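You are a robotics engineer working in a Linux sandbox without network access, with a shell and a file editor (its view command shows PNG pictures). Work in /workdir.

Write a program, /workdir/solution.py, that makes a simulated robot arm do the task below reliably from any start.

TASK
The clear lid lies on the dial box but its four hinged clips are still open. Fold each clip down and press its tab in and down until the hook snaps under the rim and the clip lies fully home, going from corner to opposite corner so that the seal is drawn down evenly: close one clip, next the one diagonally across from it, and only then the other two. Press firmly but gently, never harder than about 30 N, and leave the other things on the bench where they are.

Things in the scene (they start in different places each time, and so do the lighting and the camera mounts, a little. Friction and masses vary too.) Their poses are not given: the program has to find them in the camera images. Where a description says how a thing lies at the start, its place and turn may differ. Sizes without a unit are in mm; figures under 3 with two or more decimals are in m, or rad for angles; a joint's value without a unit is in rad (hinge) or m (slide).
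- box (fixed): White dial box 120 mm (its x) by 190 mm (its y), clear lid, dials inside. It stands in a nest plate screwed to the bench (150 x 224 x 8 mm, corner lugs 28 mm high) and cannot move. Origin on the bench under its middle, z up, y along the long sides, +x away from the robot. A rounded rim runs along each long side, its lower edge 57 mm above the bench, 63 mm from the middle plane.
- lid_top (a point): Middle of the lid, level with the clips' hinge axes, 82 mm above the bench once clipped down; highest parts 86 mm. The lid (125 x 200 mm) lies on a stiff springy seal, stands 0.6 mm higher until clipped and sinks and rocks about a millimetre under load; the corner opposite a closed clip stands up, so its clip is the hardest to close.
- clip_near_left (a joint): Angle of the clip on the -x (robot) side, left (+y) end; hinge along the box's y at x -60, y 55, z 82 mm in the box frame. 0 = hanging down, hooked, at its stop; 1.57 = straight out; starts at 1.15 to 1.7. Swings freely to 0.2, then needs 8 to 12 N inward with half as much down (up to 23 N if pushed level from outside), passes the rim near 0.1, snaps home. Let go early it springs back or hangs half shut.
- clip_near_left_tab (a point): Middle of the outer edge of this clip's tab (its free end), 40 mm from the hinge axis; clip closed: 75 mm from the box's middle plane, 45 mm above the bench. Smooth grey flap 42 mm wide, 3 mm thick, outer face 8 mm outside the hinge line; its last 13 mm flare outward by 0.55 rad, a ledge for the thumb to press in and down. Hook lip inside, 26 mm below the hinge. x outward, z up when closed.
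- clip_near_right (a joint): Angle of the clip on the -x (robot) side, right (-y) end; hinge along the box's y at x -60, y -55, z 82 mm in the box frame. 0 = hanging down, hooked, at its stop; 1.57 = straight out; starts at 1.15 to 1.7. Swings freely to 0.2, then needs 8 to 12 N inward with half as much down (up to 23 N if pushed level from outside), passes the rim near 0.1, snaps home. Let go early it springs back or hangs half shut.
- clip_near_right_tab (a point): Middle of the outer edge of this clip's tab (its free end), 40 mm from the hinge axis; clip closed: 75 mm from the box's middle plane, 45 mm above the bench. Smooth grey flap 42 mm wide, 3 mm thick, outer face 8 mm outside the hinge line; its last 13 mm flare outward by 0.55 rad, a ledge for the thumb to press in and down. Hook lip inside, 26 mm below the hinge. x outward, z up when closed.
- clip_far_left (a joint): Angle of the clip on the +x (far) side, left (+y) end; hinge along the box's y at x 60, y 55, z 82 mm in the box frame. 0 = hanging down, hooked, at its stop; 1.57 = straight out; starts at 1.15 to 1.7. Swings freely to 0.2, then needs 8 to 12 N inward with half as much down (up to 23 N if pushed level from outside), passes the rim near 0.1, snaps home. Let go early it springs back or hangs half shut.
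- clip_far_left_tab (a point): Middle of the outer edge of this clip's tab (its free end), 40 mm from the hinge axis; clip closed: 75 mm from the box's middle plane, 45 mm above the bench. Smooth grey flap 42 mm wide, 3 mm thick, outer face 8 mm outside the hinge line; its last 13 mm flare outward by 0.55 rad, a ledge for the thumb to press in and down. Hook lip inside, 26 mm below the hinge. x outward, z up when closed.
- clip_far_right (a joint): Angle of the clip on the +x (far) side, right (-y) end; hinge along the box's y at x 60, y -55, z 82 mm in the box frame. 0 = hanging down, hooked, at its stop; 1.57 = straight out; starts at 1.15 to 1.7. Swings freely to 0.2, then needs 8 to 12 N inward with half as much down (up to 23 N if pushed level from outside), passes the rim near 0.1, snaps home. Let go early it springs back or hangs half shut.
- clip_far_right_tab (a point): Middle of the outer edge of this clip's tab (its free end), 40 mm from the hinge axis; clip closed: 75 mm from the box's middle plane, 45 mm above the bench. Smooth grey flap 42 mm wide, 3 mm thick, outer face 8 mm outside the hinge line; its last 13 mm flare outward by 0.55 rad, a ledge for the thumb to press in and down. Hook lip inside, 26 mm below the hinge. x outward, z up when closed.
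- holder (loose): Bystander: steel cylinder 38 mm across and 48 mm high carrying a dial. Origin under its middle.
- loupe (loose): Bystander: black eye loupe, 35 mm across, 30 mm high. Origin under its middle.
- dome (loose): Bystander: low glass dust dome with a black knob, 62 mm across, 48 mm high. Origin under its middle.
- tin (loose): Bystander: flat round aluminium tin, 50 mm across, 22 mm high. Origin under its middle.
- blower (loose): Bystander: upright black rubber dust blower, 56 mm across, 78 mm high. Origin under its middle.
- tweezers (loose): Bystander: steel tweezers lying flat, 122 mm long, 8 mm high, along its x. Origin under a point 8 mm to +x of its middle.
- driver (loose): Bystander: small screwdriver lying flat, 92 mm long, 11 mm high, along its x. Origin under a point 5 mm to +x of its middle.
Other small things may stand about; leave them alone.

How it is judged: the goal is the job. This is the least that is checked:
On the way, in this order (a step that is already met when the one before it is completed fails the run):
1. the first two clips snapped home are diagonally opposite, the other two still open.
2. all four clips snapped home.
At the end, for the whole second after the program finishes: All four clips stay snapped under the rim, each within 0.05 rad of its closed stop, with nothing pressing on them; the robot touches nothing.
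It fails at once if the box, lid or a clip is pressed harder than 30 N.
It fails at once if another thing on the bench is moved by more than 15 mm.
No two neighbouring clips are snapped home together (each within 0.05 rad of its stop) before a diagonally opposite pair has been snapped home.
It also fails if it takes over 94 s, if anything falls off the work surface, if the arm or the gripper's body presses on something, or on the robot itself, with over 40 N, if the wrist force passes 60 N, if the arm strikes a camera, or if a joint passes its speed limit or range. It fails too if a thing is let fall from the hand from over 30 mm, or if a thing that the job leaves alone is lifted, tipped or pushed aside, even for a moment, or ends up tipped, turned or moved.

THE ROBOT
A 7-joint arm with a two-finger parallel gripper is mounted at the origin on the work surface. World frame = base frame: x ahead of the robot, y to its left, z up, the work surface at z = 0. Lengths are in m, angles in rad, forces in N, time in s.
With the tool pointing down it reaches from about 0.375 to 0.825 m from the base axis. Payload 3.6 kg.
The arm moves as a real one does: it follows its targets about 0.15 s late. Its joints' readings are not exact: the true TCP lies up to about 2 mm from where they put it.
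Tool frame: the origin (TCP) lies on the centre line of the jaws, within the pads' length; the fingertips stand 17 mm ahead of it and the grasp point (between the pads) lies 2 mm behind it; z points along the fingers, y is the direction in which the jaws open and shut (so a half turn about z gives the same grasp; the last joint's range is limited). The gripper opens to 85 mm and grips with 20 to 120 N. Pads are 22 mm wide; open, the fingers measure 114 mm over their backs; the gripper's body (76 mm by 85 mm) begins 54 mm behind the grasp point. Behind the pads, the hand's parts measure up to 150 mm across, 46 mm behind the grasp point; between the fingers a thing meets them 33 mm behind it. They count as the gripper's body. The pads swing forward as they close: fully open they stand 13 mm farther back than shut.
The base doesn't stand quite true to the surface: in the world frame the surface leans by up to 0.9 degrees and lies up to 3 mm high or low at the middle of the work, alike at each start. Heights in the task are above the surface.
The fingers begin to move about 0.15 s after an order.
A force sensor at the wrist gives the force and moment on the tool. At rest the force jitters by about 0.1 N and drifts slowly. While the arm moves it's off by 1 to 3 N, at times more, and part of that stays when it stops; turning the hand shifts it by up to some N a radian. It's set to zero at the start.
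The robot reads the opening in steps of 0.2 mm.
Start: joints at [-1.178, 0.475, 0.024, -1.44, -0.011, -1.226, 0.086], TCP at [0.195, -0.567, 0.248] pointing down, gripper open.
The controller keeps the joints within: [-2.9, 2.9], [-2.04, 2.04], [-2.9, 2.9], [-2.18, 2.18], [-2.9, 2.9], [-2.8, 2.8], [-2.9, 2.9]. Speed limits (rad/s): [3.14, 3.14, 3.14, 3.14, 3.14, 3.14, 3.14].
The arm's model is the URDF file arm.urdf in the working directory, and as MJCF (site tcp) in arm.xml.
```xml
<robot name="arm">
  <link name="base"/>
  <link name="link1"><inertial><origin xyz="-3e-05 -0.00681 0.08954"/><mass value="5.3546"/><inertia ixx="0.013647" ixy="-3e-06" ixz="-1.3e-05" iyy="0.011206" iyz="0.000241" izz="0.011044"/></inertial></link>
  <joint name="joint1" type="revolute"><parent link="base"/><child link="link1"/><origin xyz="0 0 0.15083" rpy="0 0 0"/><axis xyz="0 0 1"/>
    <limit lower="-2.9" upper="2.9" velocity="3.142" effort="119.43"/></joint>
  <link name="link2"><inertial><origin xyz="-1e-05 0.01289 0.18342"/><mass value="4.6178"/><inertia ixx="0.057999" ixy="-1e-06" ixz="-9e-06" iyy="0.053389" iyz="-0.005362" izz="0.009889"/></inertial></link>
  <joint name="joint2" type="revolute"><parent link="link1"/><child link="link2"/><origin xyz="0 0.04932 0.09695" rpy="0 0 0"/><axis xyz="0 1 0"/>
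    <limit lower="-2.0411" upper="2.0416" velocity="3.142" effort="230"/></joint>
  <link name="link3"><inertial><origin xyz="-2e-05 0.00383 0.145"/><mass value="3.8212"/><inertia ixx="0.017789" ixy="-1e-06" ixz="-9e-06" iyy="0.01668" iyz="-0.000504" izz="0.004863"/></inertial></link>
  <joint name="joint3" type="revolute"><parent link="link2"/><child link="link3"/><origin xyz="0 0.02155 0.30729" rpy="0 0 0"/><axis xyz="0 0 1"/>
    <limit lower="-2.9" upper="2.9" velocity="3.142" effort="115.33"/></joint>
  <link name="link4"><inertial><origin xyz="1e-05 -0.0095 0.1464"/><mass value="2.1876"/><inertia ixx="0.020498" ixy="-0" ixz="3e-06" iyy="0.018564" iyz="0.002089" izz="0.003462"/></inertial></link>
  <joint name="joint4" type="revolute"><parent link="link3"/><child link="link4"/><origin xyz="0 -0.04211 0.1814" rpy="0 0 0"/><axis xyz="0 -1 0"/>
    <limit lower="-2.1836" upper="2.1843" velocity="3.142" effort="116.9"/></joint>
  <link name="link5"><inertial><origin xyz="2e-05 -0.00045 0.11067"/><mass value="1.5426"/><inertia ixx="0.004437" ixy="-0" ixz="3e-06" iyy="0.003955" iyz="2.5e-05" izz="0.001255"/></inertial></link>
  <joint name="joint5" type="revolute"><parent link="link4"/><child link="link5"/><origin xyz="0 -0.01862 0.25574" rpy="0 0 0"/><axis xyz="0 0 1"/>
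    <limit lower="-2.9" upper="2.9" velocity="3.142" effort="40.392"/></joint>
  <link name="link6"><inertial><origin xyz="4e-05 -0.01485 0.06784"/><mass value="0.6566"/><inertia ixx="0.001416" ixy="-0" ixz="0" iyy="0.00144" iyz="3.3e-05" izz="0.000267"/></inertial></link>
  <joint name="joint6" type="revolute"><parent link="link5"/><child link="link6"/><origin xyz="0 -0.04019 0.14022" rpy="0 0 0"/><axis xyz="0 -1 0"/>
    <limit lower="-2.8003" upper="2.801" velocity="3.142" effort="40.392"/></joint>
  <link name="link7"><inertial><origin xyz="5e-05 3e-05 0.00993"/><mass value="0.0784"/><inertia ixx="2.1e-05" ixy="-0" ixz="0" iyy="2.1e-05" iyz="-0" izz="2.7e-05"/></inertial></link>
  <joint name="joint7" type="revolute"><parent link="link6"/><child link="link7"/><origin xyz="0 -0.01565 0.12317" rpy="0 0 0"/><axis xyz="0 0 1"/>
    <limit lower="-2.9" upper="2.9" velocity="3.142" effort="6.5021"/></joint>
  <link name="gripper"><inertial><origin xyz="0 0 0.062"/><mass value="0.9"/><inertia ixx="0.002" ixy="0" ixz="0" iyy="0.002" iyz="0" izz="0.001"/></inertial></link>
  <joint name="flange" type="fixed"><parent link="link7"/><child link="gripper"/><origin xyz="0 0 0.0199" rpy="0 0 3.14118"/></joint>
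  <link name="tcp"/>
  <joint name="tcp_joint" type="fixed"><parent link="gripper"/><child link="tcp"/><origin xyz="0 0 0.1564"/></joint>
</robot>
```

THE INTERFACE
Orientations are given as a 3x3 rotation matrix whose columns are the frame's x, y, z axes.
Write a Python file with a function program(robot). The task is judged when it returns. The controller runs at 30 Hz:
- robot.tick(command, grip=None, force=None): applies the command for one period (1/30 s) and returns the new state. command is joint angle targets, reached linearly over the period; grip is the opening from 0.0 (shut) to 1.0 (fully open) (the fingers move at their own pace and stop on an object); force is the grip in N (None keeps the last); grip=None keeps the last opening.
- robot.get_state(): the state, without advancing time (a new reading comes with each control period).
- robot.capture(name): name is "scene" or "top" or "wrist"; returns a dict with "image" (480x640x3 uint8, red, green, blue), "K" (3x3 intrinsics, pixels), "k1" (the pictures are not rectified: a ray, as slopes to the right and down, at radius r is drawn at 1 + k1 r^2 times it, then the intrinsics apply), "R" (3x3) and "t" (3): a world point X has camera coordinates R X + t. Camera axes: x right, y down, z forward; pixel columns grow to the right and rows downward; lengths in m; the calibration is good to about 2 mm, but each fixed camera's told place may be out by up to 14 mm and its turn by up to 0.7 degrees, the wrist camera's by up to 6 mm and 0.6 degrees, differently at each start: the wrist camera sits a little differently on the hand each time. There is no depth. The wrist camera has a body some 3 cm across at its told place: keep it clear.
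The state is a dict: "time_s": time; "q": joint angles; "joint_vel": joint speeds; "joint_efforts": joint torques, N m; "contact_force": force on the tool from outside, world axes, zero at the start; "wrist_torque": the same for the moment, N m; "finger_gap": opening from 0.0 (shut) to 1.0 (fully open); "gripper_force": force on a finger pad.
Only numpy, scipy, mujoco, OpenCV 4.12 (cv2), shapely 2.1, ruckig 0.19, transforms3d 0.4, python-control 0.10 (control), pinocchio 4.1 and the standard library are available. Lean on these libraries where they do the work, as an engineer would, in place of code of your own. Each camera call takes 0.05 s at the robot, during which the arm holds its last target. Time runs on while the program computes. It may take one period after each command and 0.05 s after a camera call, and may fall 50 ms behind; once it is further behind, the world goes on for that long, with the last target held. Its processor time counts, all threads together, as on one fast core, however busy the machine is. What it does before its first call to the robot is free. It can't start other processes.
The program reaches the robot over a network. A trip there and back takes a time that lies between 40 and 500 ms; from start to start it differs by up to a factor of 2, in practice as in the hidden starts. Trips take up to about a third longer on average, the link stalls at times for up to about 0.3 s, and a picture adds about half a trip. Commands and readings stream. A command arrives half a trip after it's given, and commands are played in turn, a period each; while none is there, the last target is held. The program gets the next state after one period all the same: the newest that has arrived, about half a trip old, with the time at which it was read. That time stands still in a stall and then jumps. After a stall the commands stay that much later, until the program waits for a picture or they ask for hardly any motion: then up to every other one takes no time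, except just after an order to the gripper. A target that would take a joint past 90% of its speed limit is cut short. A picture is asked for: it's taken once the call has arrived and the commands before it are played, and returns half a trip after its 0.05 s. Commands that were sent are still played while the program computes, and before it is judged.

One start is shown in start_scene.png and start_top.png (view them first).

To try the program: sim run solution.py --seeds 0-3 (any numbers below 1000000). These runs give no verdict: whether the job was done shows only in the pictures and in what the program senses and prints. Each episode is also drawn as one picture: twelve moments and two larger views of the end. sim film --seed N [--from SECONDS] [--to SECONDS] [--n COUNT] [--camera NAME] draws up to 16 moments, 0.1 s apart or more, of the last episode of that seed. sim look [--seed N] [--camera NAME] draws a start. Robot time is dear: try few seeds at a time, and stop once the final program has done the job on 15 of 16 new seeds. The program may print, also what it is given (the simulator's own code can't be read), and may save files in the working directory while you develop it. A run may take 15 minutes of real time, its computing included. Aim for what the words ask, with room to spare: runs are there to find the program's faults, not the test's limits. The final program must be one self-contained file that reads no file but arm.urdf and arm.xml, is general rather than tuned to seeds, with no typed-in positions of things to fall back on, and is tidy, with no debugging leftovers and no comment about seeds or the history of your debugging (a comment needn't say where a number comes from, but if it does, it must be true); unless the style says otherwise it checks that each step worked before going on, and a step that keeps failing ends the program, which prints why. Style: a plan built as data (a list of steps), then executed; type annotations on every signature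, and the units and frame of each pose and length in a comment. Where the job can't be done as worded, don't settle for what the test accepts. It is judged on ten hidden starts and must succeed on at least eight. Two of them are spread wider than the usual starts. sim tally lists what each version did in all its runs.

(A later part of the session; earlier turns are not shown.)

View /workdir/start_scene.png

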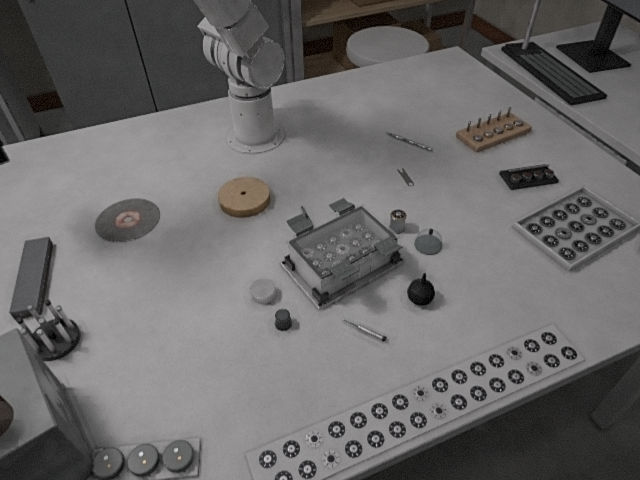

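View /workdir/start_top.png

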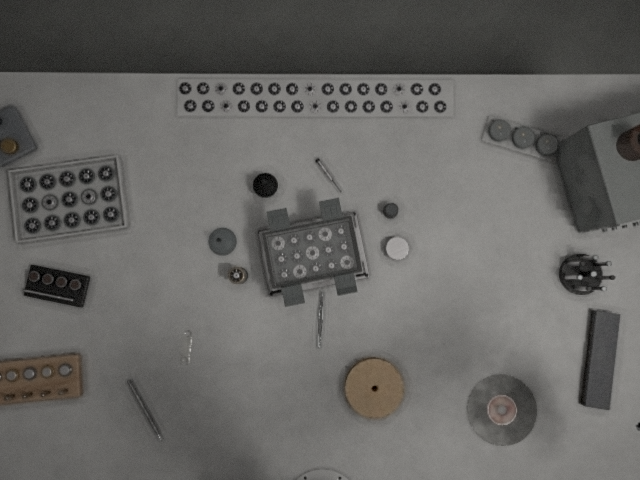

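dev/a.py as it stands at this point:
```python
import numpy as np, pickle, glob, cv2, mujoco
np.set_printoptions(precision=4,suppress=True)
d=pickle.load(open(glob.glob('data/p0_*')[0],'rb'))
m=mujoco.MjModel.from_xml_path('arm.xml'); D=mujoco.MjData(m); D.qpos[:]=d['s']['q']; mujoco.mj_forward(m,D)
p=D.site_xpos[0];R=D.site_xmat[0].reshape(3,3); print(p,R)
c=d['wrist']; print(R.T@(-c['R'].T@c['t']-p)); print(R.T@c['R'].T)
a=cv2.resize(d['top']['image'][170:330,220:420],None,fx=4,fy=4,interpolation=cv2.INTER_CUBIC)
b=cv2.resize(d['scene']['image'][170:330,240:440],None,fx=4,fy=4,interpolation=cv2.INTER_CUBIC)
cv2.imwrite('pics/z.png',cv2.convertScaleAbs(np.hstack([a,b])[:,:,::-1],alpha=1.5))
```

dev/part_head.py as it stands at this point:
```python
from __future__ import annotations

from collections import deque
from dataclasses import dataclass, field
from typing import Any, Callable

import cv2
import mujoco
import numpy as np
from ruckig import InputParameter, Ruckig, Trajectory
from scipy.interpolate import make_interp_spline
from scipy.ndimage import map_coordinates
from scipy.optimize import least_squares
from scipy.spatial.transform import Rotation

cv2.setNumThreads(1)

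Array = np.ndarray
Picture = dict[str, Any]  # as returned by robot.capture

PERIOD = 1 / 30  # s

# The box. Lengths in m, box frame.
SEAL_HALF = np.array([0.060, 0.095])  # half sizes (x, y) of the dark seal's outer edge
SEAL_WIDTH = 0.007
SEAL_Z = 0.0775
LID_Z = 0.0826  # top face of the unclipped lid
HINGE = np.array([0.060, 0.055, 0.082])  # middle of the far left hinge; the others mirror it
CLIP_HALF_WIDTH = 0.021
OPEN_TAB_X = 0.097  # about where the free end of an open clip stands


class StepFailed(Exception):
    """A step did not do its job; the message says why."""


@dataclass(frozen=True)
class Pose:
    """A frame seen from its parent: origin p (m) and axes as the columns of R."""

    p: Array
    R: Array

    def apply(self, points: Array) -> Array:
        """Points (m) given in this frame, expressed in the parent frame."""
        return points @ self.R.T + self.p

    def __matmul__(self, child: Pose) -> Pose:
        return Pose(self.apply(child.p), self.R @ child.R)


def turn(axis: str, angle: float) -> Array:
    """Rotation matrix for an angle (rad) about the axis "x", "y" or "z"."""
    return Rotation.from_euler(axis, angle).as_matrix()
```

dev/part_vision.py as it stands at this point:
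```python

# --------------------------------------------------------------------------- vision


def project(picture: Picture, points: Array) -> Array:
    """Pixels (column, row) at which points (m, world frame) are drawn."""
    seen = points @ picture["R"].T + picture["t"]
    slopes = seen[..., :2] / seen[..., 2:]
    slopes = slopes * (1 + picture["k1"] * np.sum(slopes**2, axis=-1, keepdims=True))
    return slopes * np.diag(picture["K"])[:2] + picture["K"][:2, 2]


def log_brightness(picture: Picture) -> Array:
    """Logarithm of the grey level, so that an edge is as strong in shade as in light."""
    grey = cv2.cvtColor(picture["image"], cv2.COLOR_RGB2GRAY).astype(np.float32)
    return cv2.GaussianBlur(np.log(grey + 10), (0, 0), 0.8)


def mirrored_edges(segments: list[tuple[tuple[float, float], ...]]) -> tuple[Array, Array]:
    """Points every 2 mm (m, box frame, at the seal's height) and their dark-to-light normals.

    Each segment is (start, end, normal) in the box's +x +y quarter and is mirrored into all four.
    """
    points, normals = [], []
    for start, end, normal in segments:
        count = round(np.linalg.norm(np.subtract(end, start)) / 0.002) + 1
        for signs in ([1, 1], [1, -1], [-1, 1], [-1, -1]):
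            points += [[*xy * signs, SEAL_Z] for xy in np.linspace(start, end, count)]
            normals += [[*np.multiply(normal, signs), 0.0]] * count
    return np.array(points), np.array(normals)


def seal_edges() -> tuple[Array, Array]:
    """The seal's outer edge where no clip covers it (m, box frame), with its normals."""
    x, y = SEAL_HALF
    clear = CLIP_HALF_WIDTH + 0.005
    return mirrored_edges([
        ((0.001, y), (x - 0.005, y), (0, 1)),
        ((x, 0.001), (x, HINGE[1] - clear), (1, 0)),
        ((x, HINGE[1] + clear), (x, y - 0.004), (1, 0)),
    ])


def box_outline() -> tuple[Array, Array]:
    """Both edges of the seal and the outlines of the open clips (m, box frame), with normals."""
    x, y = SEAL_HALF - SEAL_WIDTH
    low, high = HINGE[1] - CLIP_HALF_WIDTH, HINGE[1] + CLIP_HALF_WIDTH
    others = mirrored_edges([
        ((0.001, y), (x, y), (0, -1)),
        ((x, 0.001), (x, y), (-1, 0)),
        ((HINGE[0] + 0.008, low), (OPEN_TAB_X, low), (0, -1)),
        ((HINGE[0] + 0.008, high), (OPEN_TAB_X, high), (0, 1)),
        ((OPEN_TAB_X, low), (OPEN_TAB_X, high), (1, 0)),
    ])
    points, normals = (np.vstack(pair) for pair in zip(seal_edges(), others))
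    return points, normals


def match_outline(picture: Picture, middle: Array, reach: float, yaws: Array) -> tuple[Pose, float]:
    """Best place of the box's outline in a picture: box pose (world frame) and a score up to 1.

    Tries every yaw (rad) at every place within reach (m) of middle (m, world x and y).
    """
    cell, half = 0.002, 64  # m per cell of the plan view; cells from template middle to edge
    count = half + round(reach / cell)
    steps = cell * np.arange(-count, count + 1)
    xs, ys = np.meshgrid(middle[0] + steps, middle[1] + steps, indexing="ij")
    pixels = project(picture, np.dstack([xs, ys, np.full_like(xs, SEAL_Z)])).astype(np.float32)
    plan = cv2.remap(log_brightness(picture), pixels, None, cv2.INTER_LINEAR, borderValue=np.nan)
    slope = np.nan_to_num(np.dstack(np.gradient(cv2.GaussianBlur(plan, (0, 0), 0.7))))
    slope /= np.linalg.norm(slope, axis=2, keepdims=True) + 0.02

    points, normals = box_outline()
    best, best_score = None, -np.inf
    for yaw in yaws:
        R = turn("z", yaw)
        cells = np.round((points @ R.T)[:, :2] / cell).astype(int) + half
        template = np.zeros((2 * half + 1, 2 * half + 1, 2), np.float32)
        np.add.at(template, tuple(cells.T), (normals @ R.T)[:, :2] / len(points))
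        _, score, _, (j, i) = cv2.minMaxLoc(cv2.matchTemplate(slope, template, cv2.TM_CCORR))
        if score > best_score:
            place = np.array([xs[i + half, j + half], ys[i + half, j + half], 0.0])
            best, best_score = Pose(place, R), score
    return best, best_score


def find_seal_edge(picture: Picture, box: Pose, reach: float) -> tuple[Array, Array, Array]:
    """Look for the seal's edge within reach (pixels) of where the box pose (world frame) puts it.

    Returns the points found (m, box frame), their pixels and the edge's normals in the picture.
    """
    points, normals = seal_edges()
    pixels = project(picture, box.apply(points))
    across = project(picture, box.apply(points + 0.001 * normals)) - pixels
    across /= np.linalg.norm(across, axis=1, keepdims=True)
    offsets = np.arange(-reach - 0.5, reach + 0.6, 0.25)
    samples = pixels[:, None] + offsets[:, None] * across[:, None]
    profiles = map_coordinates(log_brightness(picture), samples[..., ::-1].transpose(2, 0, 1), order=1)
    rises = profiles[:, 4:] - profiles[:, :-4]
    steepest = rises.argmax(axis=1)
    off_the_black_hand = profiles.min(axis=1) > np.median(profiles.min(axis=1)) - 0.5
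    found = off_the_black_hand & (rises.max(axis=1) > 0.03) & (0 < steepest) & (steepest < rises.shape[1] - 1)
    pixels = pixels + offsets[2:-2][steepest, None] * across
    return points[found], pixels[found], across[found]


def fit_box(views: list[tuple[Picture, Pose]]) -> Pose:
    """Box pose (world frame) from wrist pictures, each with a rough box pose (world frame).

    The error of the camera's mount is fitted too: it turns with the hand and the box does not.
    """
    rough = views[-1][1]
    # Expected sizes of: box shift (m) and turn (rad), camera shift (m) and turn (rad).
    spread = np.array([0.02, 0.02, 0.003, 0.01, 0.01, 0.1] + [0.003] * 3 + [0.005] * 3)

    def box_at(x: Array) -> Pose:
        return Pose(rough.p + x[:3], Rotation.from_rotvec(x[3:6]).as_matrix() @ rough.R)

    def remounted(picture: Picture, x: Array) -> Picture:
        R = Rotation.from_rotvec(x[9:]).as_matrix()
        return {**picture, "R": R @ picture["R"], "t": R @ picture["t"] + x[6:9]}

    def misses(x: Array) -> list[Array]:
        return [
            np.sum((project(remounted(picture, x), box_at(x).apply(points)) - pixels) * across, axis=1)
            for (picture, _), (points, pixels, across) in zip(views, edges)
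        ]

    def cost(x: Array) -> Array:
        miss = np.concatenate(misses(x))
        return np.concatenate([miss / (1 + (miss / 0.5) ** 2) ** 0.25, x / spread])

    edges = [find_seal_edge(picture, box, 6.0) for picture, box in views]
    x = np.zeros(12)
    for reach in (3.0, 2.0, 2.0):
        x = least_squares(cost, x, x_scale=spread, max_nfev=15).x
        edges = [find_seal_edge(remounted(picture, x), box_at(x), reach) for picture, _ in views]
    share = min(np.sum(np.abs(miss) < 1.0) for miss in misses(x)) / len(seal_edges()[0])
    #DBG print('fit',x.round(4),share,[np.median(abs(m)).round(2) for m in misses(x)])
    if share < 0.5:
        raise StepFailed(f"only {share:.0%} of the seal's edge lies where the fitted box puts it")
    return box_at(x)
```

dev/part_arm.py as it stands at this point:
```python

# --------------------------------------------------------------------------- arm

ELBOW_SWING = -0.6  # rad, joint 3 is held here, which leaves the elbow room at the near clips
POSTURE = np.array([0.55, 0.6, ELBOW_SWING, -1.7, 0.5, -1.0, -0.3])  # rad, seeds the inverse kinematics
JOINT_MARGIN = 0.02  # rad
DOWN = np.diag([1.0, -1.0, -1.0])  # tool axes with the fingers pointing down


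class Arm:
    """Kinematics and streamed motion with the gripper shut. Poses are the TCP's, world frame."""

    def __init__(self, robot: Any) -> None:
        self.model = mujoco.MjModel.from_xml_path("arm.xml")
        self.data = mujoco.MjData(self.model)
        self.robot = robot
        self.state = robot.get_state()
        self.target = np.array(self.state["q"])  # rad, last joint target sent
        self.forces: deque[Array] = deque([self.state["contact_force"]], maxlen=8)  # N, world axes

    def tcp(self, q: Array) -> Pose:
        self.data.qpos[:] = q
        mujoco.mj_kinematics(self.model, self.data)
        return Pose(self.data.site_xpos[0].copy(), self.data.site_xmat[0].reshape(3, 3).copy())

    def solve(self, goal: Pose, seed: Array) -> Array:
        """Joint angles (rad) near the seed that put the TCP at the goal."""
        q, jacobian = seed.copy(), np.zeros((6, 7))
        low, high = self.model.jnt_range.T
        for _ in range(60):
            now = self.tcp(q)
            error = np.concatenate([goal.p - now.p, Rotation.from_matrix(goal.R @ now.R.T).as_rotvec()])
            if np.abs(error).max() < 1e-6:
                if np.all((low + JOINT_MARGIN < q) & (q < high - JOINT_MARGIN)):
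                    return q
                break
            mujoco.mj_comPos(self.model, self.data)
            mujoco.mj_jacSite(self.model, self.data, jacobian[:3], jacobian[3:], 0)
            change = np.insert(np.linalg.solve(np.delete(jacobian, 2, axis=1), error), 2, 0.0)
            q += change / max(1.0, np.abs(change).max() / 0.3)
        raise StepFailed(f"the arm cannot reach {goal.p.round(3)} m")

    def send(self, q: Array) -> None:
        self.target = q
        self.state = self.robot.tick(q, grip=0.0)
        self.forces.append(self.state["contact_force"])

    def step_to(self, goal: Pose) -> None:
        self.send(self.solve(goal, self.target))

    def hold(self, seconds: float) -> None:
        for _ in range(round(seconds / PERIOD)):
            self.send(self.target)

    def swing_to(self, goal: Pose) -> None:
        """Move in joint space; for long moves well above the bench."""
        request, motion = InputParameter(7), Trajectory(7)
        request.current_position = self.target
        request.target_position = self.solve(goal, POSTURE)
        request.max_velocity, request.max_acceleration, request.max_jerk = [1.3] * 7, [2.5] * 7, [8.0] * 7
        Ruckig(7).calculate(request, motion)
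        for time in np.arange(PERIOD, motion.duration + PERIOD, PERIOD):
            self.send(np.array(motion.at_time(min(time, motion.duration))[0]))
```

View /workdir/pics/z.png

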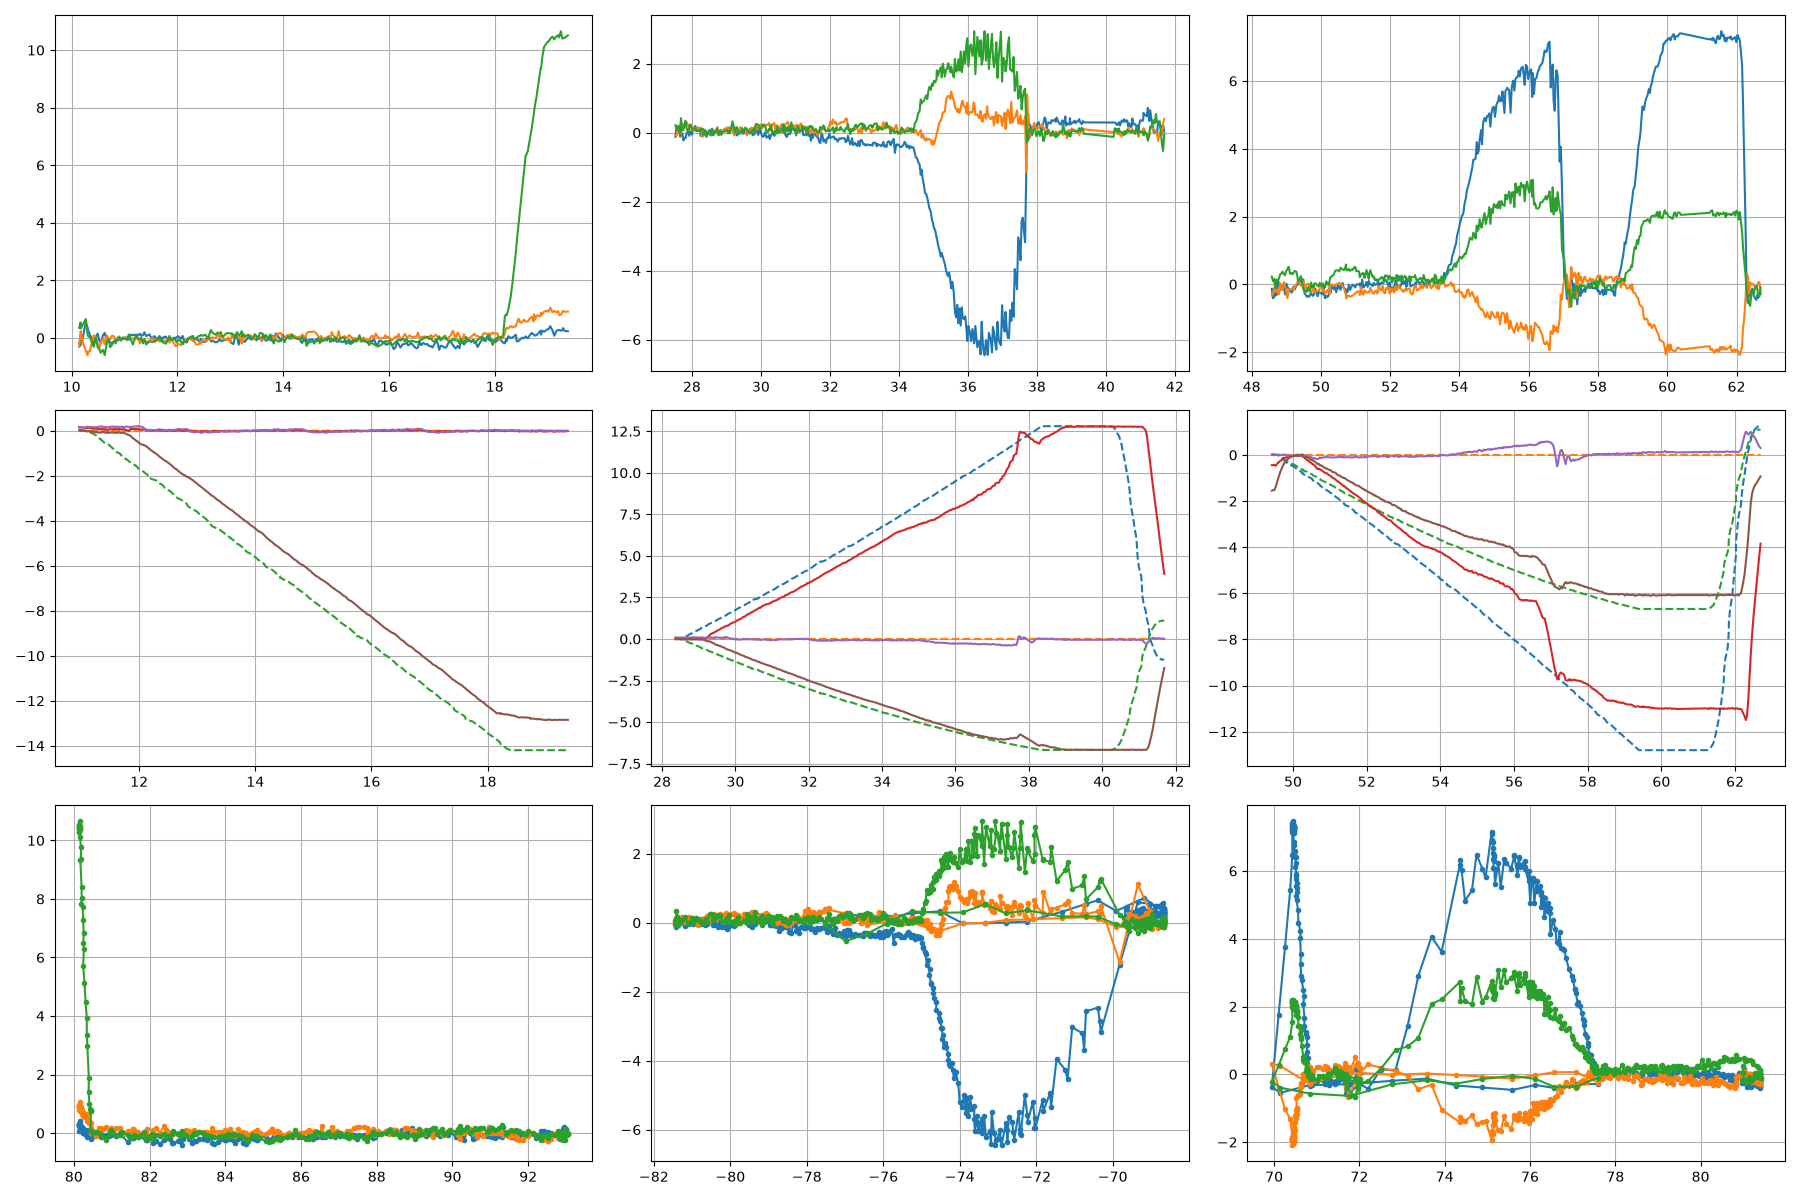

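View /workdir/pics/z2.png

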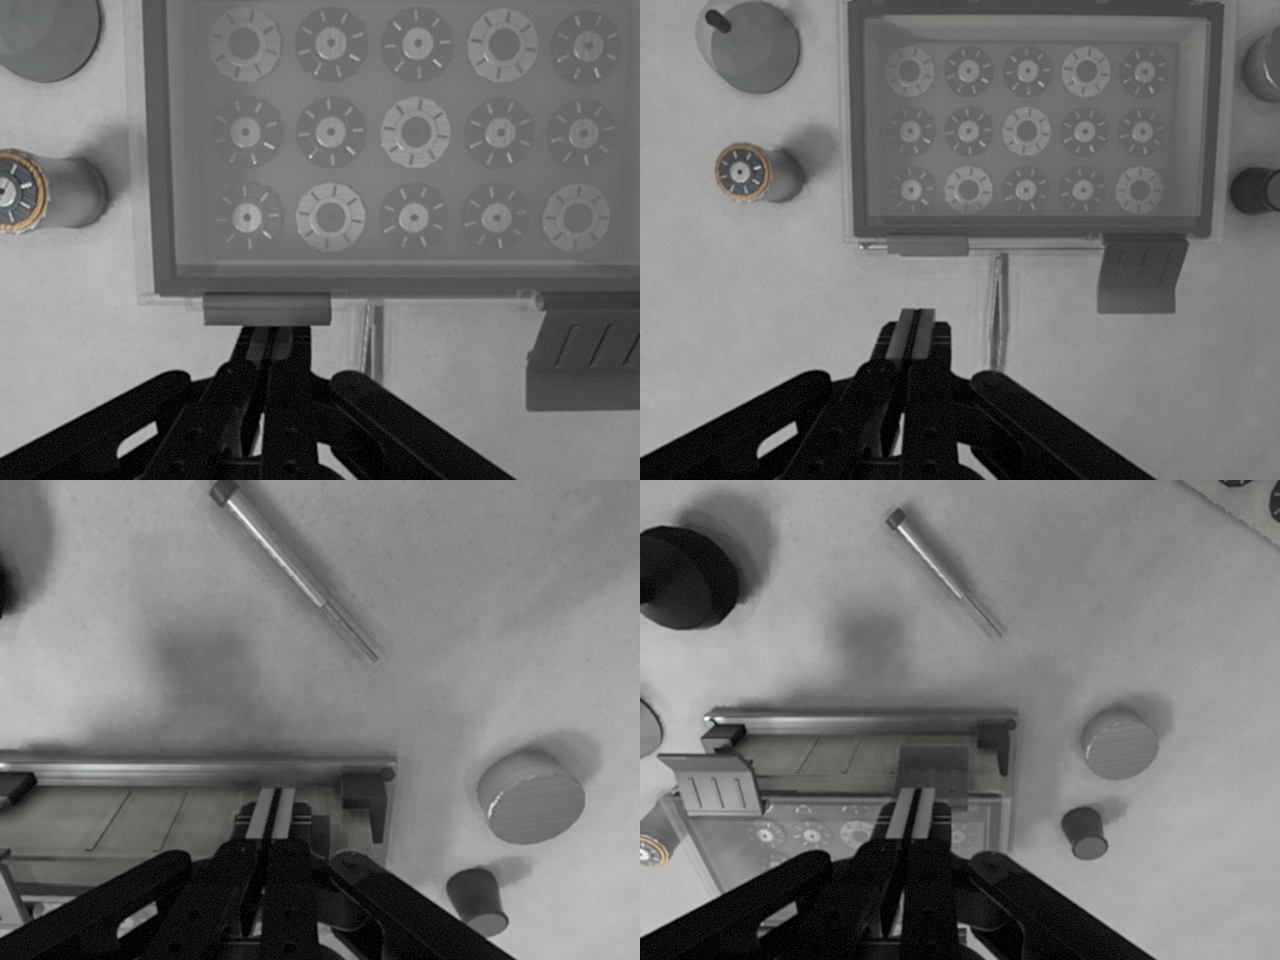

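```bash
cd /workdir; cat > solution.py <<'E'
"""Snap the four clips of the dial box shut, diagonal pairs first.

The box is found from above, measured with the wrist camera and by touching its lid. The shut
fingertips then fold each clip down along its arc and press its tab slowly through the snap,
up to the stop. A clip counts as home when the stop is felt a full snap's travel further in than
where the hook met the rim.

Units are m, rad, N and s unless noted. Frames:
  world  the robot's base: x ahead, y left, z up
  box    on the bench under the box's middle: x away from the robot, y along the long sides, z up
  hinge  (out, up) from a clip's hinge axis, in the plane the clip swings in; out is away from the box
  tool   at the TCP: z along the fingers, x across the pads' width
"""

from __future__ import annotations

from collections import deque
from dataclasses import dataclass, field
from typing import Any, Callable

import cv2
import mujoco
import numpy as np
from ruckig import InputParameter, Ruckig, Trajectory
from scipy.ndimage import map_coordinates
from scipy.optimize import least_squares
from scipy.spatial.transform import Rotation, Slerp

cv2.setNumThreads(1)

Array = np.ndarray
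Picture = dict[str, Any]  # as returned by robot.capture
Segment = tuple[tuple[float, float], ...]  # start and end (m, box frame x and y), then the normal

# The box: m, box frame.
SEAL_HALF = np.array([0.060, 0.095])  # half sizes (x, y) of the dark seal's outer edge
SEAL_WIDTH = 0.007
SEAL_Z = 0.0775
LID_Z = 0.0826  # top of the unclipped lid
HINGE = np.array([0.060, 0.055, 0.082])  # middle of the far left hinge; the others mirror it
CLIP_HALF_WIDTH = 0.021
OPEN_TAB_X = 0.097  # about where the free end of an open clip stands

# The hand and the arm.
FINGERTIP = 0.017  # m, tool frame z of the shut fingers' end
PAD_HALF_WIDTH = 0.011  # m, along the tool frame's x
DOWN = np.diag([1.0, -1.0, -1.0])  # tool axes with the fingers pointing down
PERIOD = 1 / 30  # s
WORKSPACE_MIDDLE = np.array([0.6, 0.0])  # m, world frame x and y
WORKSPACE_HALF = (0.23, 0.40)  # m, world frame x and y
# Seeds the inverse kinematics (rad). Joint 3 keeps this value: it gives the elbow room at the near clips.
POSTURE = np.array([0.55, 0.6, -0.6, -1.7, 0.5, -1.0, -0.3])
JOINT_MARGIN = 0.02  # rad

# Looking.
VIEW_PLACE = np.array([-0.085, 0.0, 0.18])  # m, box frame: TCP that puts the camera over the box
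VIEW_PITCH = -0.32  # rad, makes the wrist camera look straight down
MIN_OUTLINE_SCORE = 0.3
MIN_SEAL_SHARE = 0.5  # of the seal's edge points, within a pixel of the fitted box

# Touching. The arm runs on for up to a second after a force is read, hence the low speed.
CREEP_SPEED = 0.002  # m/s
TOUCH_FORCE = 1.5  # N, counts as contact
SEAT_FORCE = 4.0  # N, against the clip's stop
GIVE_UP_FORCE = 16.0  # N
LID_SEARCH = 0.007  # m, above and below the lid's expected height

# Closing a clip with the fingertips' inner edge.
LEAN = 0.21  # rad, the hand leans outward so that only that edge meets the clip
LEDGE = np.array([0.0115, -0.0315])  # m, hinge frame: middle of the closed clip's flared ledge
ABOVE_CLIP = np.array([0.017, 0.045])  # m, hinge frame: clear of any open clip
BESIDE_CLIP = np.array([0.023, -0.024])  # m, hinge frame: clear of the closed clip
FOLD_FROM = 2.2  # rad of clip angle, beyond the most open clip
FOLD_TO = 0.35  # rad of clip angle, short of the rim
PRESS_STROKE = 0.020  # m along the ledge's arc from FOLD_TO, at most
SNAP_TRAVEL = (0.0058, 0.0105)  # m along that arc from the rim to the stop, least and most


class StepFailed(Exception):
    """A step did not do its job; the message says why."""


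@dataclass(frozen=True)
class Pose:
    """A frame seen from its parent: origin p (m) and axes as the columns of R."""

    p: Array
    R: Array

    @property
    def yaw(self) -> float:
        """Heading of the x axis (rad) in the parent frame."""
        return float(np.arctan2(self.R[1, 0], self.R[0, 0]))

    def apply(self, points: Array) -> Array:
        """Points (m) given in this frame, expressed in the parent frame."""
        return points @ self.R.T + self.p

    def __matmul__(self, child: Pose) -> Pose:
        return Pose(self.apply(child.p), self.R @ child.R)


def turn(axis: str, angle: float) -> Array:
    """Rotation matrix for an angle (rad) about the axis "x", "y" or "z"."""
    return Rotation.from_euler(axis, angle).as_matrix()


# ------------------------------------------------------------------------------------ vision


def project(picture: Picture, points: Array) -> Array:
    """Pixels (column, row) at which points (m, world frame) are drawn."""
    seen = points @ picture["R"].T + picture["t"]
    slopes = seen[..., :2] / seen[..., 2:]
    slopes = slopes * (1 + picture["k1"] * np.sum(slopes**2, axis=-1, keepdims=True))
    return slopes * np.diag(picture["K"])[:2] + picture["K"][:2, 2]


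def log_brightness(picture: Picture) -> Array:
    """Logarithm of the grey level, so that an edge is as strong in shade as in light."""
    grey = cv2.cvtColor(picture["image"], cv2.COLOR_RGB2GRAY).astype(np.float32)
    return cv2.GaussianBlur(np.log(grey + 10), (0, 0), 0.8)


def mirrored_edges(segments: list[Segment]) -> tuple[Array, Array]:
    """Points every 2 mm (m, box frame, at the seal's height) and their dark-to-light normals.

    The segments lie in the box's +x +y quarter and are mirrored into all four.
    """
    points, normals = [], []
    for start, end, normal in segments:
        count = round(np.linalg.norm(np.subtract(end, start)) / 0.002) + 1
        for signs in ([1, 1], [1, -1], [-1, 1], [-1, -1]):
            points += [[*xy * signs, SEAL_Z] for xy in np.linspace(start, end, count)]
            normals += [[*np.multiply(normal, signs), 0.0]] * count
    return np.array(points), np.array(normals)


def seal_segments() -> list[Segment]:
    """The seal's outer edge where no clip covers it."""
    x, y = SEAL_HALF
    clear = CLIP_HALF_WIDTH + 0.005
    return [
        ((0.001, y), (x - 0.005, y), (0, 1)),
        ((x, 0.001), (x, HINGE[1] - clear), (1, 0)),
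        ((x, HINGE[1] + clear), (x, y - 0.004), (1, 0)),
    ]


def outline_segments() -> list[Segment]:
    """Both edges of the seal and the outline of an open clip."""
    x, y = SEAL_HALF - SEAL_WIDTH
    root, low, high = HINGE[0] + 0.008, HINGE[1] - CLIP_HALF_WIDTH, HINGE[1] + CLIP_HALF_WIDTH
    return seal_segments() + [
        ((0.001, y), (x, y), (0, -1)),
        ((x, 0.001), (x, y), (-1, 0)),
        ((root, low), (OPEN_TAB_X, low), (0, -1)),
        ((root, high), (OPEN_TAB_X, high), (0, 1)),
        ((OPEN_TAB_X, low), (OPEN_TAB_X, high), (1, 0)),
    ]


SEAL_EDGE = mirrored_edges(seal_segments())
OUTLINE = mirrored_edges(outline_segments())


def match_outline(picture: Picture, middle: Array, reach: tuple[float, float], yaws: Array) -> tuple[Pose, float]:
    """Where the box's outline fits a picture best: box pose (world frame) and a score up to 1.

    Tries each yaw (rad) at each place within reach of the middle (both m, world frame x and y).
    """
    cell, half = 0.002, 64  # m per cell of the plan view; cells from the template's middle to its edge
    counts = [half + round(length / cell) for length in reach]
    xs, ys = np.meshgrid(*[m + cell * np.arange(-n, n + 1) for m, n in zip(middle, counts)], indexing="ij")
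    pixels = project(picture, np.dstack([xs, ys, np.full_like(xs, SEAL_Z)])).astype(np.float32)
    plan = cv2.remap(log_brightness(picture), pixels, None, cv2.INTER_LINEAR, borderValue=np.nan)
    slope = np.nan_to_num(np.dstack(np.gradient(cv2.GaussianBlur(plan, (0, 0), 0.7))))
    slope /= np.linalg.norm(slope, axis=2, keepdims=True) + 0.02

    points, normals = OUTLINE
    matches = []
    for yaw in yaws:
        R = turn("z", yaw)
        cells = np.round((points @ R.T)[:, :2] / cell).astype(int) + half
        template = np.zeros((2 * half + 1, 2 * half + 1, 2), np.float32)
        np.add.at(template, tuple(cells.T), (normals @ R.T)[:, :2] / len(points))
        _, score, _, (j, i) = cv2.minMaxLoc(cv2.matchTemplate(slope, template, cv2.TM_CCORR))
        matches.append((Pose(np.array([xs[i + half, 0], ys[0, j + half], 0.0]), R), score))
    return max(matches, key=lambda match: match[1])


def find_seal_edge(picture: Picture, box: Pose, reach: float) -> tuple[Array, Array, Array]:
    """Look for the seal's edge within reach (pixels) of where the box pose (world frame) puts it.

    Returns the points found (m, box frame), their pixels and the edge's normals in the picture.
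    """
    points, normals = SEAL_EDGE
    pixels = project(picture, box.apply(points))
    across = project(picture, box.apply(points + 0.001 * normals)) - pixels
    across /= np.linalg.norm(across, axis=1, keepdims=True)
    offsets = np.arange(-reach - 0.5, reach + 0.6, 0.25)
    samples = pixels[:, None] + offsets[:, None] * across[:, None]
    profiles = map_coordinates(log_brightness(picture), [samples[..., 1], samples[..., 0]], order=1)
    rises = profiles[:, 4:] - profiles[:, :-4]
    steepest, darkest = rises.argmax(axis=1), profiles.min(axis=1)
    behind_hand = darkest < np.median(darkest) - 0.5
    found = ~behind_hand & (rises.max(axis=1) > 0.03) & (0 < steepest) & (steepest < rises.shape[1] - 1)
    pixels = pixels + offsets[2:-2][steepest, None] * across
    return points[found], pixels[found], across[found]


def fit_box(views: list[tuple[Picture, Pose]]) -> Pose:
    """Box pose (world frame) from wrist pictures, each with a rough box pose (world frame).

    The error of the camera's mount is fitted too: it turns with the hand and the box does not.
    """
    rough = views[-1][1]
    # Expected sizes of the unknowns: box shift (m) and turn (rad), camera shift (m) and turn (rad).
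    spread = np.array([0.02, 0.02, 0.003, 0.01, 0.01, 0.1] + [0.003] * 3 + [0.005] * 3)

    def box_at(x: Array) -> Pose:
        return Pose(rough.p + x[:3], Rotation.from_rotvec(x[3:6]).as_matrix() @ rough.R)

    def remounted(picture: Picture, x: Array) -> Picture:
        R = Rotation.from_rotvec(x[9:]).as_matrix()
        return {**picture, "R": R @ picture["R"], "t": R @ picture["t"] + x[6:9]}

    def misses(x: Array) -> list[Array]:
        """For each view, how far the edge points found lie from the model's edge (pixels)."""
        return [
            np.sum((project(remounted(picture, x), box_at(x).apply(points)) - pixels) * across, axis=1)
            for (picture, _), (points, pixels, across) in zip(views, edges)
        ]

    def residuals(x: Array) -> Array:
        """The misses, with outliers played down, and the unknowns' pull toward zero at full weight."""
        miss = np.concatenate(misses(x))
        return np.concatenate([miss / (1 + (miss / 0.5) ** 2) ** 0.25, x / spread])

    edges = [find_seal_edge(picture, box, 6.0) for picture, box in views]
    x = np.zeros(len(spread))
    for reach in (3.0, 2.0, 2.0):
        x = least_squares(residuals, x, x_scale=spread, max_nfev=15).x
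        edges = [find_seal_edge(remounted(picture, x), box_at(x), reach) for picture, _ in views]
    share = min(np.sum(np.abs(miss) < 1.0) for miss in misses(x)) / len(SEAL_EDGE[0])
    if share < MIN_SEAL_SHARE:
        raise StepFailed(f"only {share:.0%} of the seal's edge lies where the fitted box puts it")
    return box_at(x)


# --------------------------------------------------------------------------------------- arm


class Arm:
    """Kinematics and streamed motion with the gripper shut. Poses are the TCP's, world frame."""

    def __init__(self, robot: Any) -> None:
        self.model = mujoco.MjModel.from_xml_path("arm.xml")
        self.data = mujoco.MjData(self.model)
        self.robot = robot
        self.state = robot.get_state()
        self.target = np.array(self.state["q"])  # rad, the last joint target sent
        self.fresh = True  # whether the last period brought a new reading
        self.forces: deque[Array] = deque([self.state["contact_force"]], maxlen=8)  # N, world frame
        self.zero = np.zeros(3)  # N, world frame: the sensor's reading without contact

    def tcp(self, q: Array) -> Pose:
        """The TCP's pose at the joint angles q (rad)."""
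        self.data.qpos[:] = q
        mujoco.mj_kinematics(self.model, self.data)
        return Pose(self.data.site_xpos[0].copy(), self.data.site_xmat[0].reshape(3, 3).copy())

    def position(self) -> Array:
        """The TCP's position (m, world frame) in the newest reading."""
        return self.tcp(self.state["q"]).p

    def force(self) -> float:
        """Size of the contact force (N) over the newest three readings."""
        return float(np.linalg.norm(np.median(list(self.forces)[-3:], axis=0) - self.zero))

    def solve(self, goal: Pose, seed: Array) -> Array:
        """Joint angles (rad) near the seed that put the TCP at the goal; joint 3 stays as it is."""
        q, jacobian = seed.copy(), np.zeros((6, 7))
        low, high = self.model.jnt_range.T
        for _ in range(60):
            now = self.tcp(q)
            error = np.concatenate([goal.p - now.p, Rotation.from_matrix(goal.R @ now.R.T).as_rotvec()])
            if np.abs(error).max() < 1e-6 and np.all((low + JOINT_MARGIN < q) & (q < high - JOINT_MARGIN)):
                return q
            mujoco.mj_comPos(self.model, self.data)
            mujoco.mj_jacSite(self.model, self.data, jacobian[:3], jacobian[3:], 0)
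            change = np.insert(np.linalg.solve(np.delete(jacobian, 2, axis=1), error), 2, 0.0)
            q += change / max(1.0, np.abs(change).max() / 0.3)
        raise StepFailed(f"the arm cannot reach {goal.p.round(3)} m")

    def send(self, q: Array) -> None:
        """Command the joint angles q (rad) for one period."""
        state = self.robot.tick(q, grip=0.0)
        self.fresh = state["time_s"] > self.state["time_s"]
        self.target, self.state = q, state
        if self.fresh:
            self.forces.append(state["contact_force"])

    def hold(self, seconds: float) -> None:
        for _ in range(round(seconds / PERIOD)):
            self.send(self.target)

    def settle_and_tare(self) -> None:
        """Wait until the readings show the arm at rest on its target, and zero the force there."""
        goal, calm = self.tcp(self.target).p, 0
        for _ in range(round(3.0 / PERIOD)):
            self.send(self.target)
            calm = calm + self.fresh if np.linalg.norm(self.position() - goal) < 0.0007 else 0
            if calm >= self.forces.maxlen:
                self.zero = np.median(self.forces, axis=0)
                return
        raise StepFailed("something keeps the hand from its target")

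    def swing_to(self, goal: Pose) -> None:
        """Move in joint space; for long moves well above the bench."""
        request, motion = InputParameter(7), Trajectory(7)
        request.current_position = self.target
        request.target_position = self.solve(goal, POSTURE)
        request.max_velocity, request.max_acceleration, request.max_jerk = [1.3] * 7, [2.5] * 7, [8.0] * 7
        Ruckig(7).calculate(request, motion)
        for time in np.arange(PERIOD, motion.duration + PERIOD, PERIOD):
            self.send(np.array(motion.at_time(min(time, motion.duration))[0]))

    def follow(self, path: Callable[[float], Pose], seconds: float) -> None:
        """Move along path(0) to path(1), from rest to rest."""
        for u in np.linspace(0, 1, round(seconds / PERIOD) + 1)[1:]:
            self.send(self.solve(path(min(1.0, u**3 * (10 - 15 * u + 6 * u**2))), self.target))

    def line_to(self, goal: Pose, seconds: float) -> None:
        start = self.tcp(self.target)
        turning = Slerp([0, 1], Rotation.from_matrix([start.R, goal.R]))
        self.follow(lambda u: Pose(start.p + u * (goal.p - start.p), turning(u).as_matrix()), seconds)

    def creep(self, path: Callable[[float], Pose], start: float, end: float, done: Callable[[], bool]) -> float:
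        """Advance slowly along path(distance), from start (m) until done(); returns the distance (m).

        Waits while the link stalls, so that no unseen travel piles up.
        """
        distance = start
        while not done():
            if self.force() > GIVE_UP_FORCE:
                raise StepFailed(f"the fingers are blocked, pressing with {self.force():.0f} N")
            if distance > end:
                raise StepFailed("the fingers met nothing where they should have been stopped")
            distance += CREEP_SPEED * PERIOD * self.fresh
            self.send(self.solve(path(distance), self.target))
        return distance


# ------------------------------------------------------------------------------------- steps


@dataclass(frozen=True)
class Clip:
    """A clip, given by the signs of its hinge's x and y in the box frame."""

    side: int
    end: int

    def hand(self, edge: Array) -> Pose:
        """TCP pose (box frame) that puts the fingertips' inner edge at a point (m, hinge frame)."""
        R = turn("y", self.side * LEAN) @ DOWN
        point = (HINGE + [edge[0], 0.0, edge[1]]) * [self.side, self.end, 1]
        return Pose(point - R @ [-self.side * PAD_HALF_WIDTH, 0.0, FINGERTIP], R)


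def ledge_at(angle: float) -> Array:
    """The ledge's middle (m, hinge frame) when the clip is open by an angle (rad)."""
    return turn("z", angle)[:2, :2] @ LEDGE


@dataclass
class Job:
    """What the steps share."""

    arm: Arm
    box: Pose | None = None  # world frame, best estimate so far
    rim_at: dict[Clip, float] = field(default_factory=dict)  # m along a clip's press where its hook met the rim


def spot_box(job: Job, cameras: tuple[str, ...]) -> str:
    """Find the box roughly, with the first fixed camera that shows it clearly."""
    for camera in cameras:
        picture = job.arm.robot.capture(camera)
        box, score = match_outline(picture, WORKSPACE_MIDDLE, WORKSPACE_HALF, np.radians(np.arange(-90, 90, 3)))
        if score > MIN_OUTLINE_SCORE:
            job.box = box
            return f"{camera} camera, outline score {score:.2f}"
    raise StepFailed("no camera shows the box's outline")


def measure_box(job: Job, headings: tuple[float, ...]) -> str:
    """Refine the box's pose from wrist pictures, with the hand at each heading (rad, box frame)."""
    views = []
    for heading in headings:
        view = Pose(np.zeros(3), turn("z", heading)) @ Pose(VIEW_PLACE, turn("y", VIEW_PITCH) @ DOWN)
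        job.arm.swing_to(job.box @ view)
        job.arm.hold(0.4)
        picture = job.arm.robot.capture("wrist")
        box, score = match_outline(picture, job.box.p[:2], (0.06, 0.06), job.box.yaw + np.radians(np.arange(-9, 10)))
        if score < MIN_OUTLINE_SCORE:
            raise StepFailed("the wrist camera does not show the box's outline")
        job.box = box
        views.append((picture, box))
    job.box = fit_box(views)
    return f"at {job.box.p[:2].round(4)} m, turned {job.box.yaw:.3f} rad"


def touch_lid(job: Job) -> str:
    """Set the box's height by touching the middle of the lid."""
    arm, box = job.arm, job.box

    def over_lid(gap: float) -> Pose:
        """TCP pose (world frame) with the fingertips a gap (m) above the lid's expected height."""
        return box @ Pose(np.array([0.0, 0.0, LID_Z + FINGERTIP + gap]), DOWN)

    clear = over_lid(ABOVE_CLIP[1])
    arm.line_to(clear, 1.2)
    try:
        arm.line_to(over_lid(LID_SEARCH), 1.1)
        arm.settle_and_tare()
        arm.creep(lambda s: over_lid(LID_SEARCH - s), 0.0, 2 * LID_SEARCH + 0.002, lambda: arm.force() > TOUCH_FORCE)
        rise = arm.position()[2] - over_lid(0.0).p[2]
    finally:
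        arm.line_to(clear, 0.8)
    job.box = Pose(box.p + [0.0, 0.0, rise], box.R)
    return f"{rise * 1000:+.1f} mm from the height seen"


def press_home(job: Job, clip: Clip) -> str:
    """Press the folded clip through its snap, until it is felt to rest on its stop."""
    arm = job.arm

    def path(distance: float) -> Pose:
        """TCP pose (world frame) a distance (m) along the ledge's arc."""
        return job.box @ clip.hand(ledge_at(FOLD_TO - distance / np.linalg.norm(LEDGE)))

    def advance() -> float:
        """How far the hand has really come (m); under load it stays behind its target."""
        return float(np.linalg.norm(arm.position() - path(0.0).p))

    def seated() -> bool:
        return advance() - rim > SNAP_TRAVEL[0] and arm.force() > SEAT_FORCE

    arm.settle_and_tare()
    distance = arm.creep(path, 0.0, PRESS_STROKE, lambda: arm.force() > TOUCH_FORCE)
    rim = job.rim_at.setdefault(clip, advance())  # on a second try the hook may be past the rim already
    while not seated():
        distance = arm.creep(path, distance, PRESS_STROKE, seated)
        arm.hold(0.9)  # a force from the rim is gone after this, a force from the stop stays
    travel = advance() - rim
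    if travel > SNAP_TRAVEL[1]:
        raise StepFailed(f"the fingers stopped {travel * 1000:.1f} mm past the rim, too far to be on the tab")
    return f"on its stop {travel * 1000:.1f} mm past the rim, held with {arm.force():.0f} N"


def close_clip(job: Job, clip: Clip) -> str:
    """Fold a clip down, press it home and lift the hand clear."""
    arm, box = job.arm, job.box
    arm.line_to(box @ clip.hand(ABOVE_CLIP), 1.7)
    arm.line_to(box @ clip.hand(ledge_at(FOLD_FROM)), 0.6)
    try:
        arm.follow(lambda u: box @ clip.hand(ledge_at(FOLD_FROM + u * (FOLD_TO - FOLD_FROM))), 2.0)
        return press_home(job, clip)
    finally:
        arm.line_to(box @ clip.hand(BESIDE_CLIP), 0.6)
        arm.line_to(box @ clip.hand(np.array([BESIDE_CLIP[0], ABOVE_CLIP[1]])), 0.9)


def withdraw(job: Job, height: float) -> str:
    """Lift the hand by a height (m, world frame z) and check that nothing holds it back."""
    here = job.arm.tcp(job.arm.target)
    job.arm.line_to(Pose(here.p + [0.0, 0.0, height], here.R), 0.9)
    job.arm.settle_and_tare()
    return "hand clear of the box"


# -------------------------------------------------------------------------------------- plan


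@dataclass(frozen=True)
class Step:
    """An action that checks its own result: it returns a report or raises StepFailed."""

    name: str
    action: Callable[..., str]
    arguments: tuple[Any, ...] = ()
    tries: int = 2


PLAN = [
    Step("spot the box", spot_box, (("top", "scene"),)),
    Step("measure the box", measure_box, ((-np.pi / 2, 0.0),)),
    Step("touch the lid", touch_lid),
    Step("close the near left clip", close_clip, (Clip(side=-1, end=1),)),
    Step("close the far right clip", close_clip, (Clip(side=1, end=-1),)),
    Step("close the near right clip", close_clip, (Clip(side=-1, end=-1),)),
    Step("close the far left clip", close_clip, (Clip(side=1, end=1),)),
    Step("withdraw", withdraw, (0.04,), tries=1),
]


def carry_out(step: Step, job: Job) -> bool:
    """Run a step, again if it fails and has tries left; returns whether it worked."""
    for attempt in range(1, step.tries + 1):
        try:
            print(f"{step.name}: {step.action(job, *step.arguments)}")
            return True
        except StepFailed as reason:
            print(f"{step.name}: try {attempt} of {step.tries} failed: {reason}")
    return False


def program(robot: Any) -> None:
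    job = Job(Arm(robot))
    for step in PLAN:
        if not carry_out(step, job):
            print(f"Stopped: could not {step.name}.")
            return
    print("All four clips are home.")
E
cat > dev/wrap.py <<'E'

import pickle as _pk, time as _t
class _Rec:
    def __init__(s,r): s.r=r; s.log=[]; s.pics=[]; s.tag=0
    def get_state(s): return s.r.get_state()
    def capture(s,n): p=s.r.capture(n); s.pics.append(p); return p
    def tick(s,q,**k):
        st=s.r.tick(q,**k); s.log.append(np.r_[st['time_s'],s.tag,q,st['q'],st['contact_force'],st['wrist_torque']]); return st
def program(robot):
    r=_Rec(robot); job=Job(Arm(r))
    for i,step in enumerate(PLAN):
        r.tag=i
        if not carry_out(step,job): break
    _pk.dump(dict(log=np.array(r.log),box=(job.box.p,job.box.R),pics=r.pics),open('data/r_%d.pkl'%(_t.time()*1000),'wb'))
E
cat > dev/reach.py <<'E'
import sys,glob,pickle,time; sys.path.insert(0,'.')
import solution as S, numpy as np
np.set_printoptions(precision=3,suppress=True,linewidth=160)
class F:
    def __init__(s): s.q=np.array([-1.178,0.475,0.024,-1.44,-0.011,-1.226,0.086]); s.t=0; s.Q=[s.q]
    def get_state(s): return dict(q=s.q,time_s=s.t,contact_force=np.zeros(3))
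    def tick(s,q,grip=None): s.q=q; s.t+=1/30; s.Q.append(q); return s.get_state()
S.press_home=lambda j,c: j.arm.line_to(j.box@c.hand(S.ledge_at(-.2)),1)
for r in(.48,.52,.58,.66,.70):
  for b in(-.45,0,.45):
    out=[]
    for dy in(-.8,0,.8):
        f=F(); a=S.Arm(f); box=S.Pose(np.array([r*np.cos(b),r*np.sin(b),0]),S.turn('z',b+dy)); j=S.Job(a,box)
        try:
            for h in(-np.pi/2,0): a.swing_to(box@S.Pose(np.zeros(3),S.turn('z',h))@S.Pose(S.VIEW_PLACE,S.turn('y',S.VIEW_PITCH)@S.DOWN))
            z=min(a.tcp(q).p[2] for q in f.Q)
            a.line_to(box@S.Pose(np.array([0,0,.145]),S.DOWN),1.2)
            for st in S.PLAN[3:]: st.action(j,*st.arguments)
            Q=np.array(f.Q); out.append('z%.3f v%.2f q4 %.2f q6 %.2f q7 %.2f'%(z,abs(np.diff(Q,axis=0)).max()*30,Q[:,3].min(),Q[:,5].max(),abs(Q[:,6]).max()))
        except S.StepFailed as e: out.append('FAIL t=%.1f %s'%(f.t,e))
    print(r,b,' | '.join(out))
d=pickle.load(open(glob.glob('data/p0_*')[0],'rb'))
for n in('top','scene'):
    t=time.process_time(); b,s=S.match_outline(d[n],S.WORKSPACE_MIDDLE,S.WORKSPACE_HALF,np.radians(np.arange(-90,90,3))); print(n,b.p,b.yaw,s,time.process_time()-t)
E
python dev/reach.py
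```

```text
0.48 -0.45 FAIL t=20.5 the arm cannot reach [ 0.354 -0.147  0.141] m | FAIL t=2.2 the arm cannot reach [ 0.356 -0.172  0.18 ] m | FAIL t=11.3 the arm cannot reach [ 0.312 -0.194  0.092] m
0.48 0 FAIL t=20.5 the arm cannot reach [0.382 0.022 0.141] m | FAIL t=2.4 the arm cannot reach [0.395 0.    0.18 ] m | FAIL t=11.6 the arm cannot reach [ 0.366 -0.039  0.092] m
0.48 0.45 FAIL t=20.5 the arm cannot reach [0.335 0.186 0.141] m | FAIL t=2.8 the arm cannot reach [0.356 0.172 0.18 ] m | FAIL t=12.0 the arm cannot reach [0.346 0.124 0.092] m
0.52 -0.45 z0.175 v1.30 q4 -2.14 q6 -0.44 q7 2.38 | z0.179 v1.30 q4 -2.14 q6 -0.43 q7 1.83 | z0.167 v1.30 q4 -2.07 q6 -0.66 q7 1.70
0.52 0 z0.175 v1.30 q4 -2.14 q6 -0.44 q7 2.38 | z0.179 v1.30 q4 -2.14 q6 -0.43 q7 1.83 | z0.167 v1.30 q4 -2.07 q6 -0.66 q7 1.70
0.52 0.45 z0.175 v1.30 q4 -2.14 q6 -0.44 q7 2.38 | z0.179 v1.30 q4 -2.14 q6 -0.43 q7 1.83 | z0.167 v1.30 q4 -2.07 q6 -0.66 q7 1.70
0.58 -0.45 z0.173 v1.30 q4 -1.98 q6 -0.53 q7 2.37 | z0.178 v1.30 q4 -1.99 q6 -0.52 q7 1.77 | z0.167 v1.30 q4 -1.92 q6 -0.72 q7 1.62
0.58 0 z0.173 v1.30 q4 -1.98 q6 -0.53 q7 2.37 | z0.178 v1.30 q4 -1.99 q6 -0.52 q7 1.77 | z0.167 v1.30 q4 -1.92 q6 -0.72 q7 1.62
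0.58 0.45 z0.173 v1.30 q4 -1.98 q6 -0.53 q7 2.37 | z0.178 v1.30 q4 -1.99 q6 -0.52 q7 1.77 | z0.167 v1.30 q4 -1.92 q6 -0.72 q7 1.62
0.66 -0.45 z0.169 v1.30 q4 -1.77 q6 -0.64 q7 2.39 | z0.177 v1.30 q4 -1.78 q6 -0.63 q7 1.71 | z0.168 v1.30 q4 -1.71 q6 -0.80 q7 1.52
0.66 0 z0.169 v1.30 q4 -1.77 q6 -0.64 q7 2.39 | z0.177 v1.30 q4 -1.78 q6 -0.63 q7 1.71 | z0.168 v1.30 q4 -1.71 q6 -0.80 q7 1.52
0.66 0.45 z0.169 v1.30 q4 -1.77 q6 -0.64 q7 2.39 | z0.177 v1.30 q4 -1.78 q6 -0.63 q7 1.71 | z0.168 v1.30 q4 -1.71 q6 -0.80 q7 1.52
0.7 -0.45 z0.165 v1.44 q4 -1.65 q6 -0.70 q7 2.43 | FAIL t=33.5 the arm cannot reach [ 0.742 -0.297  0.175] m | z0.168 v1.38 q4 -1.60 q6 -0.85 q7 1.46
0.7 0 z0.165 v1.44 q4 -1.65 q6 -0.70 q7 2.43 | FAIL t=33.6 the arm cannot reach [0.797 0.055 0.175] m | z0.168 v1.38 q4 -1.60 q6 -0.85 q7 1.46
0.7 0.45 z0.165 v1.44 q4 -1.65 q6 -0.70 q7 2.43 | FAIL t=33.9 the arm cannot reach [0.694 0.396 0.175] m | z0.168 v1.38 q4 -1.60 q6 -0.85 q7 1.46
top [ 0.59  -0.086  0.   ] -0.47123889803846897 0.6150762438774109 0.5567749979999999
scene [ 0.568 -0.084  0.   ] -0.41887902047863906 0.421669602394104 0.5470839530000013
```

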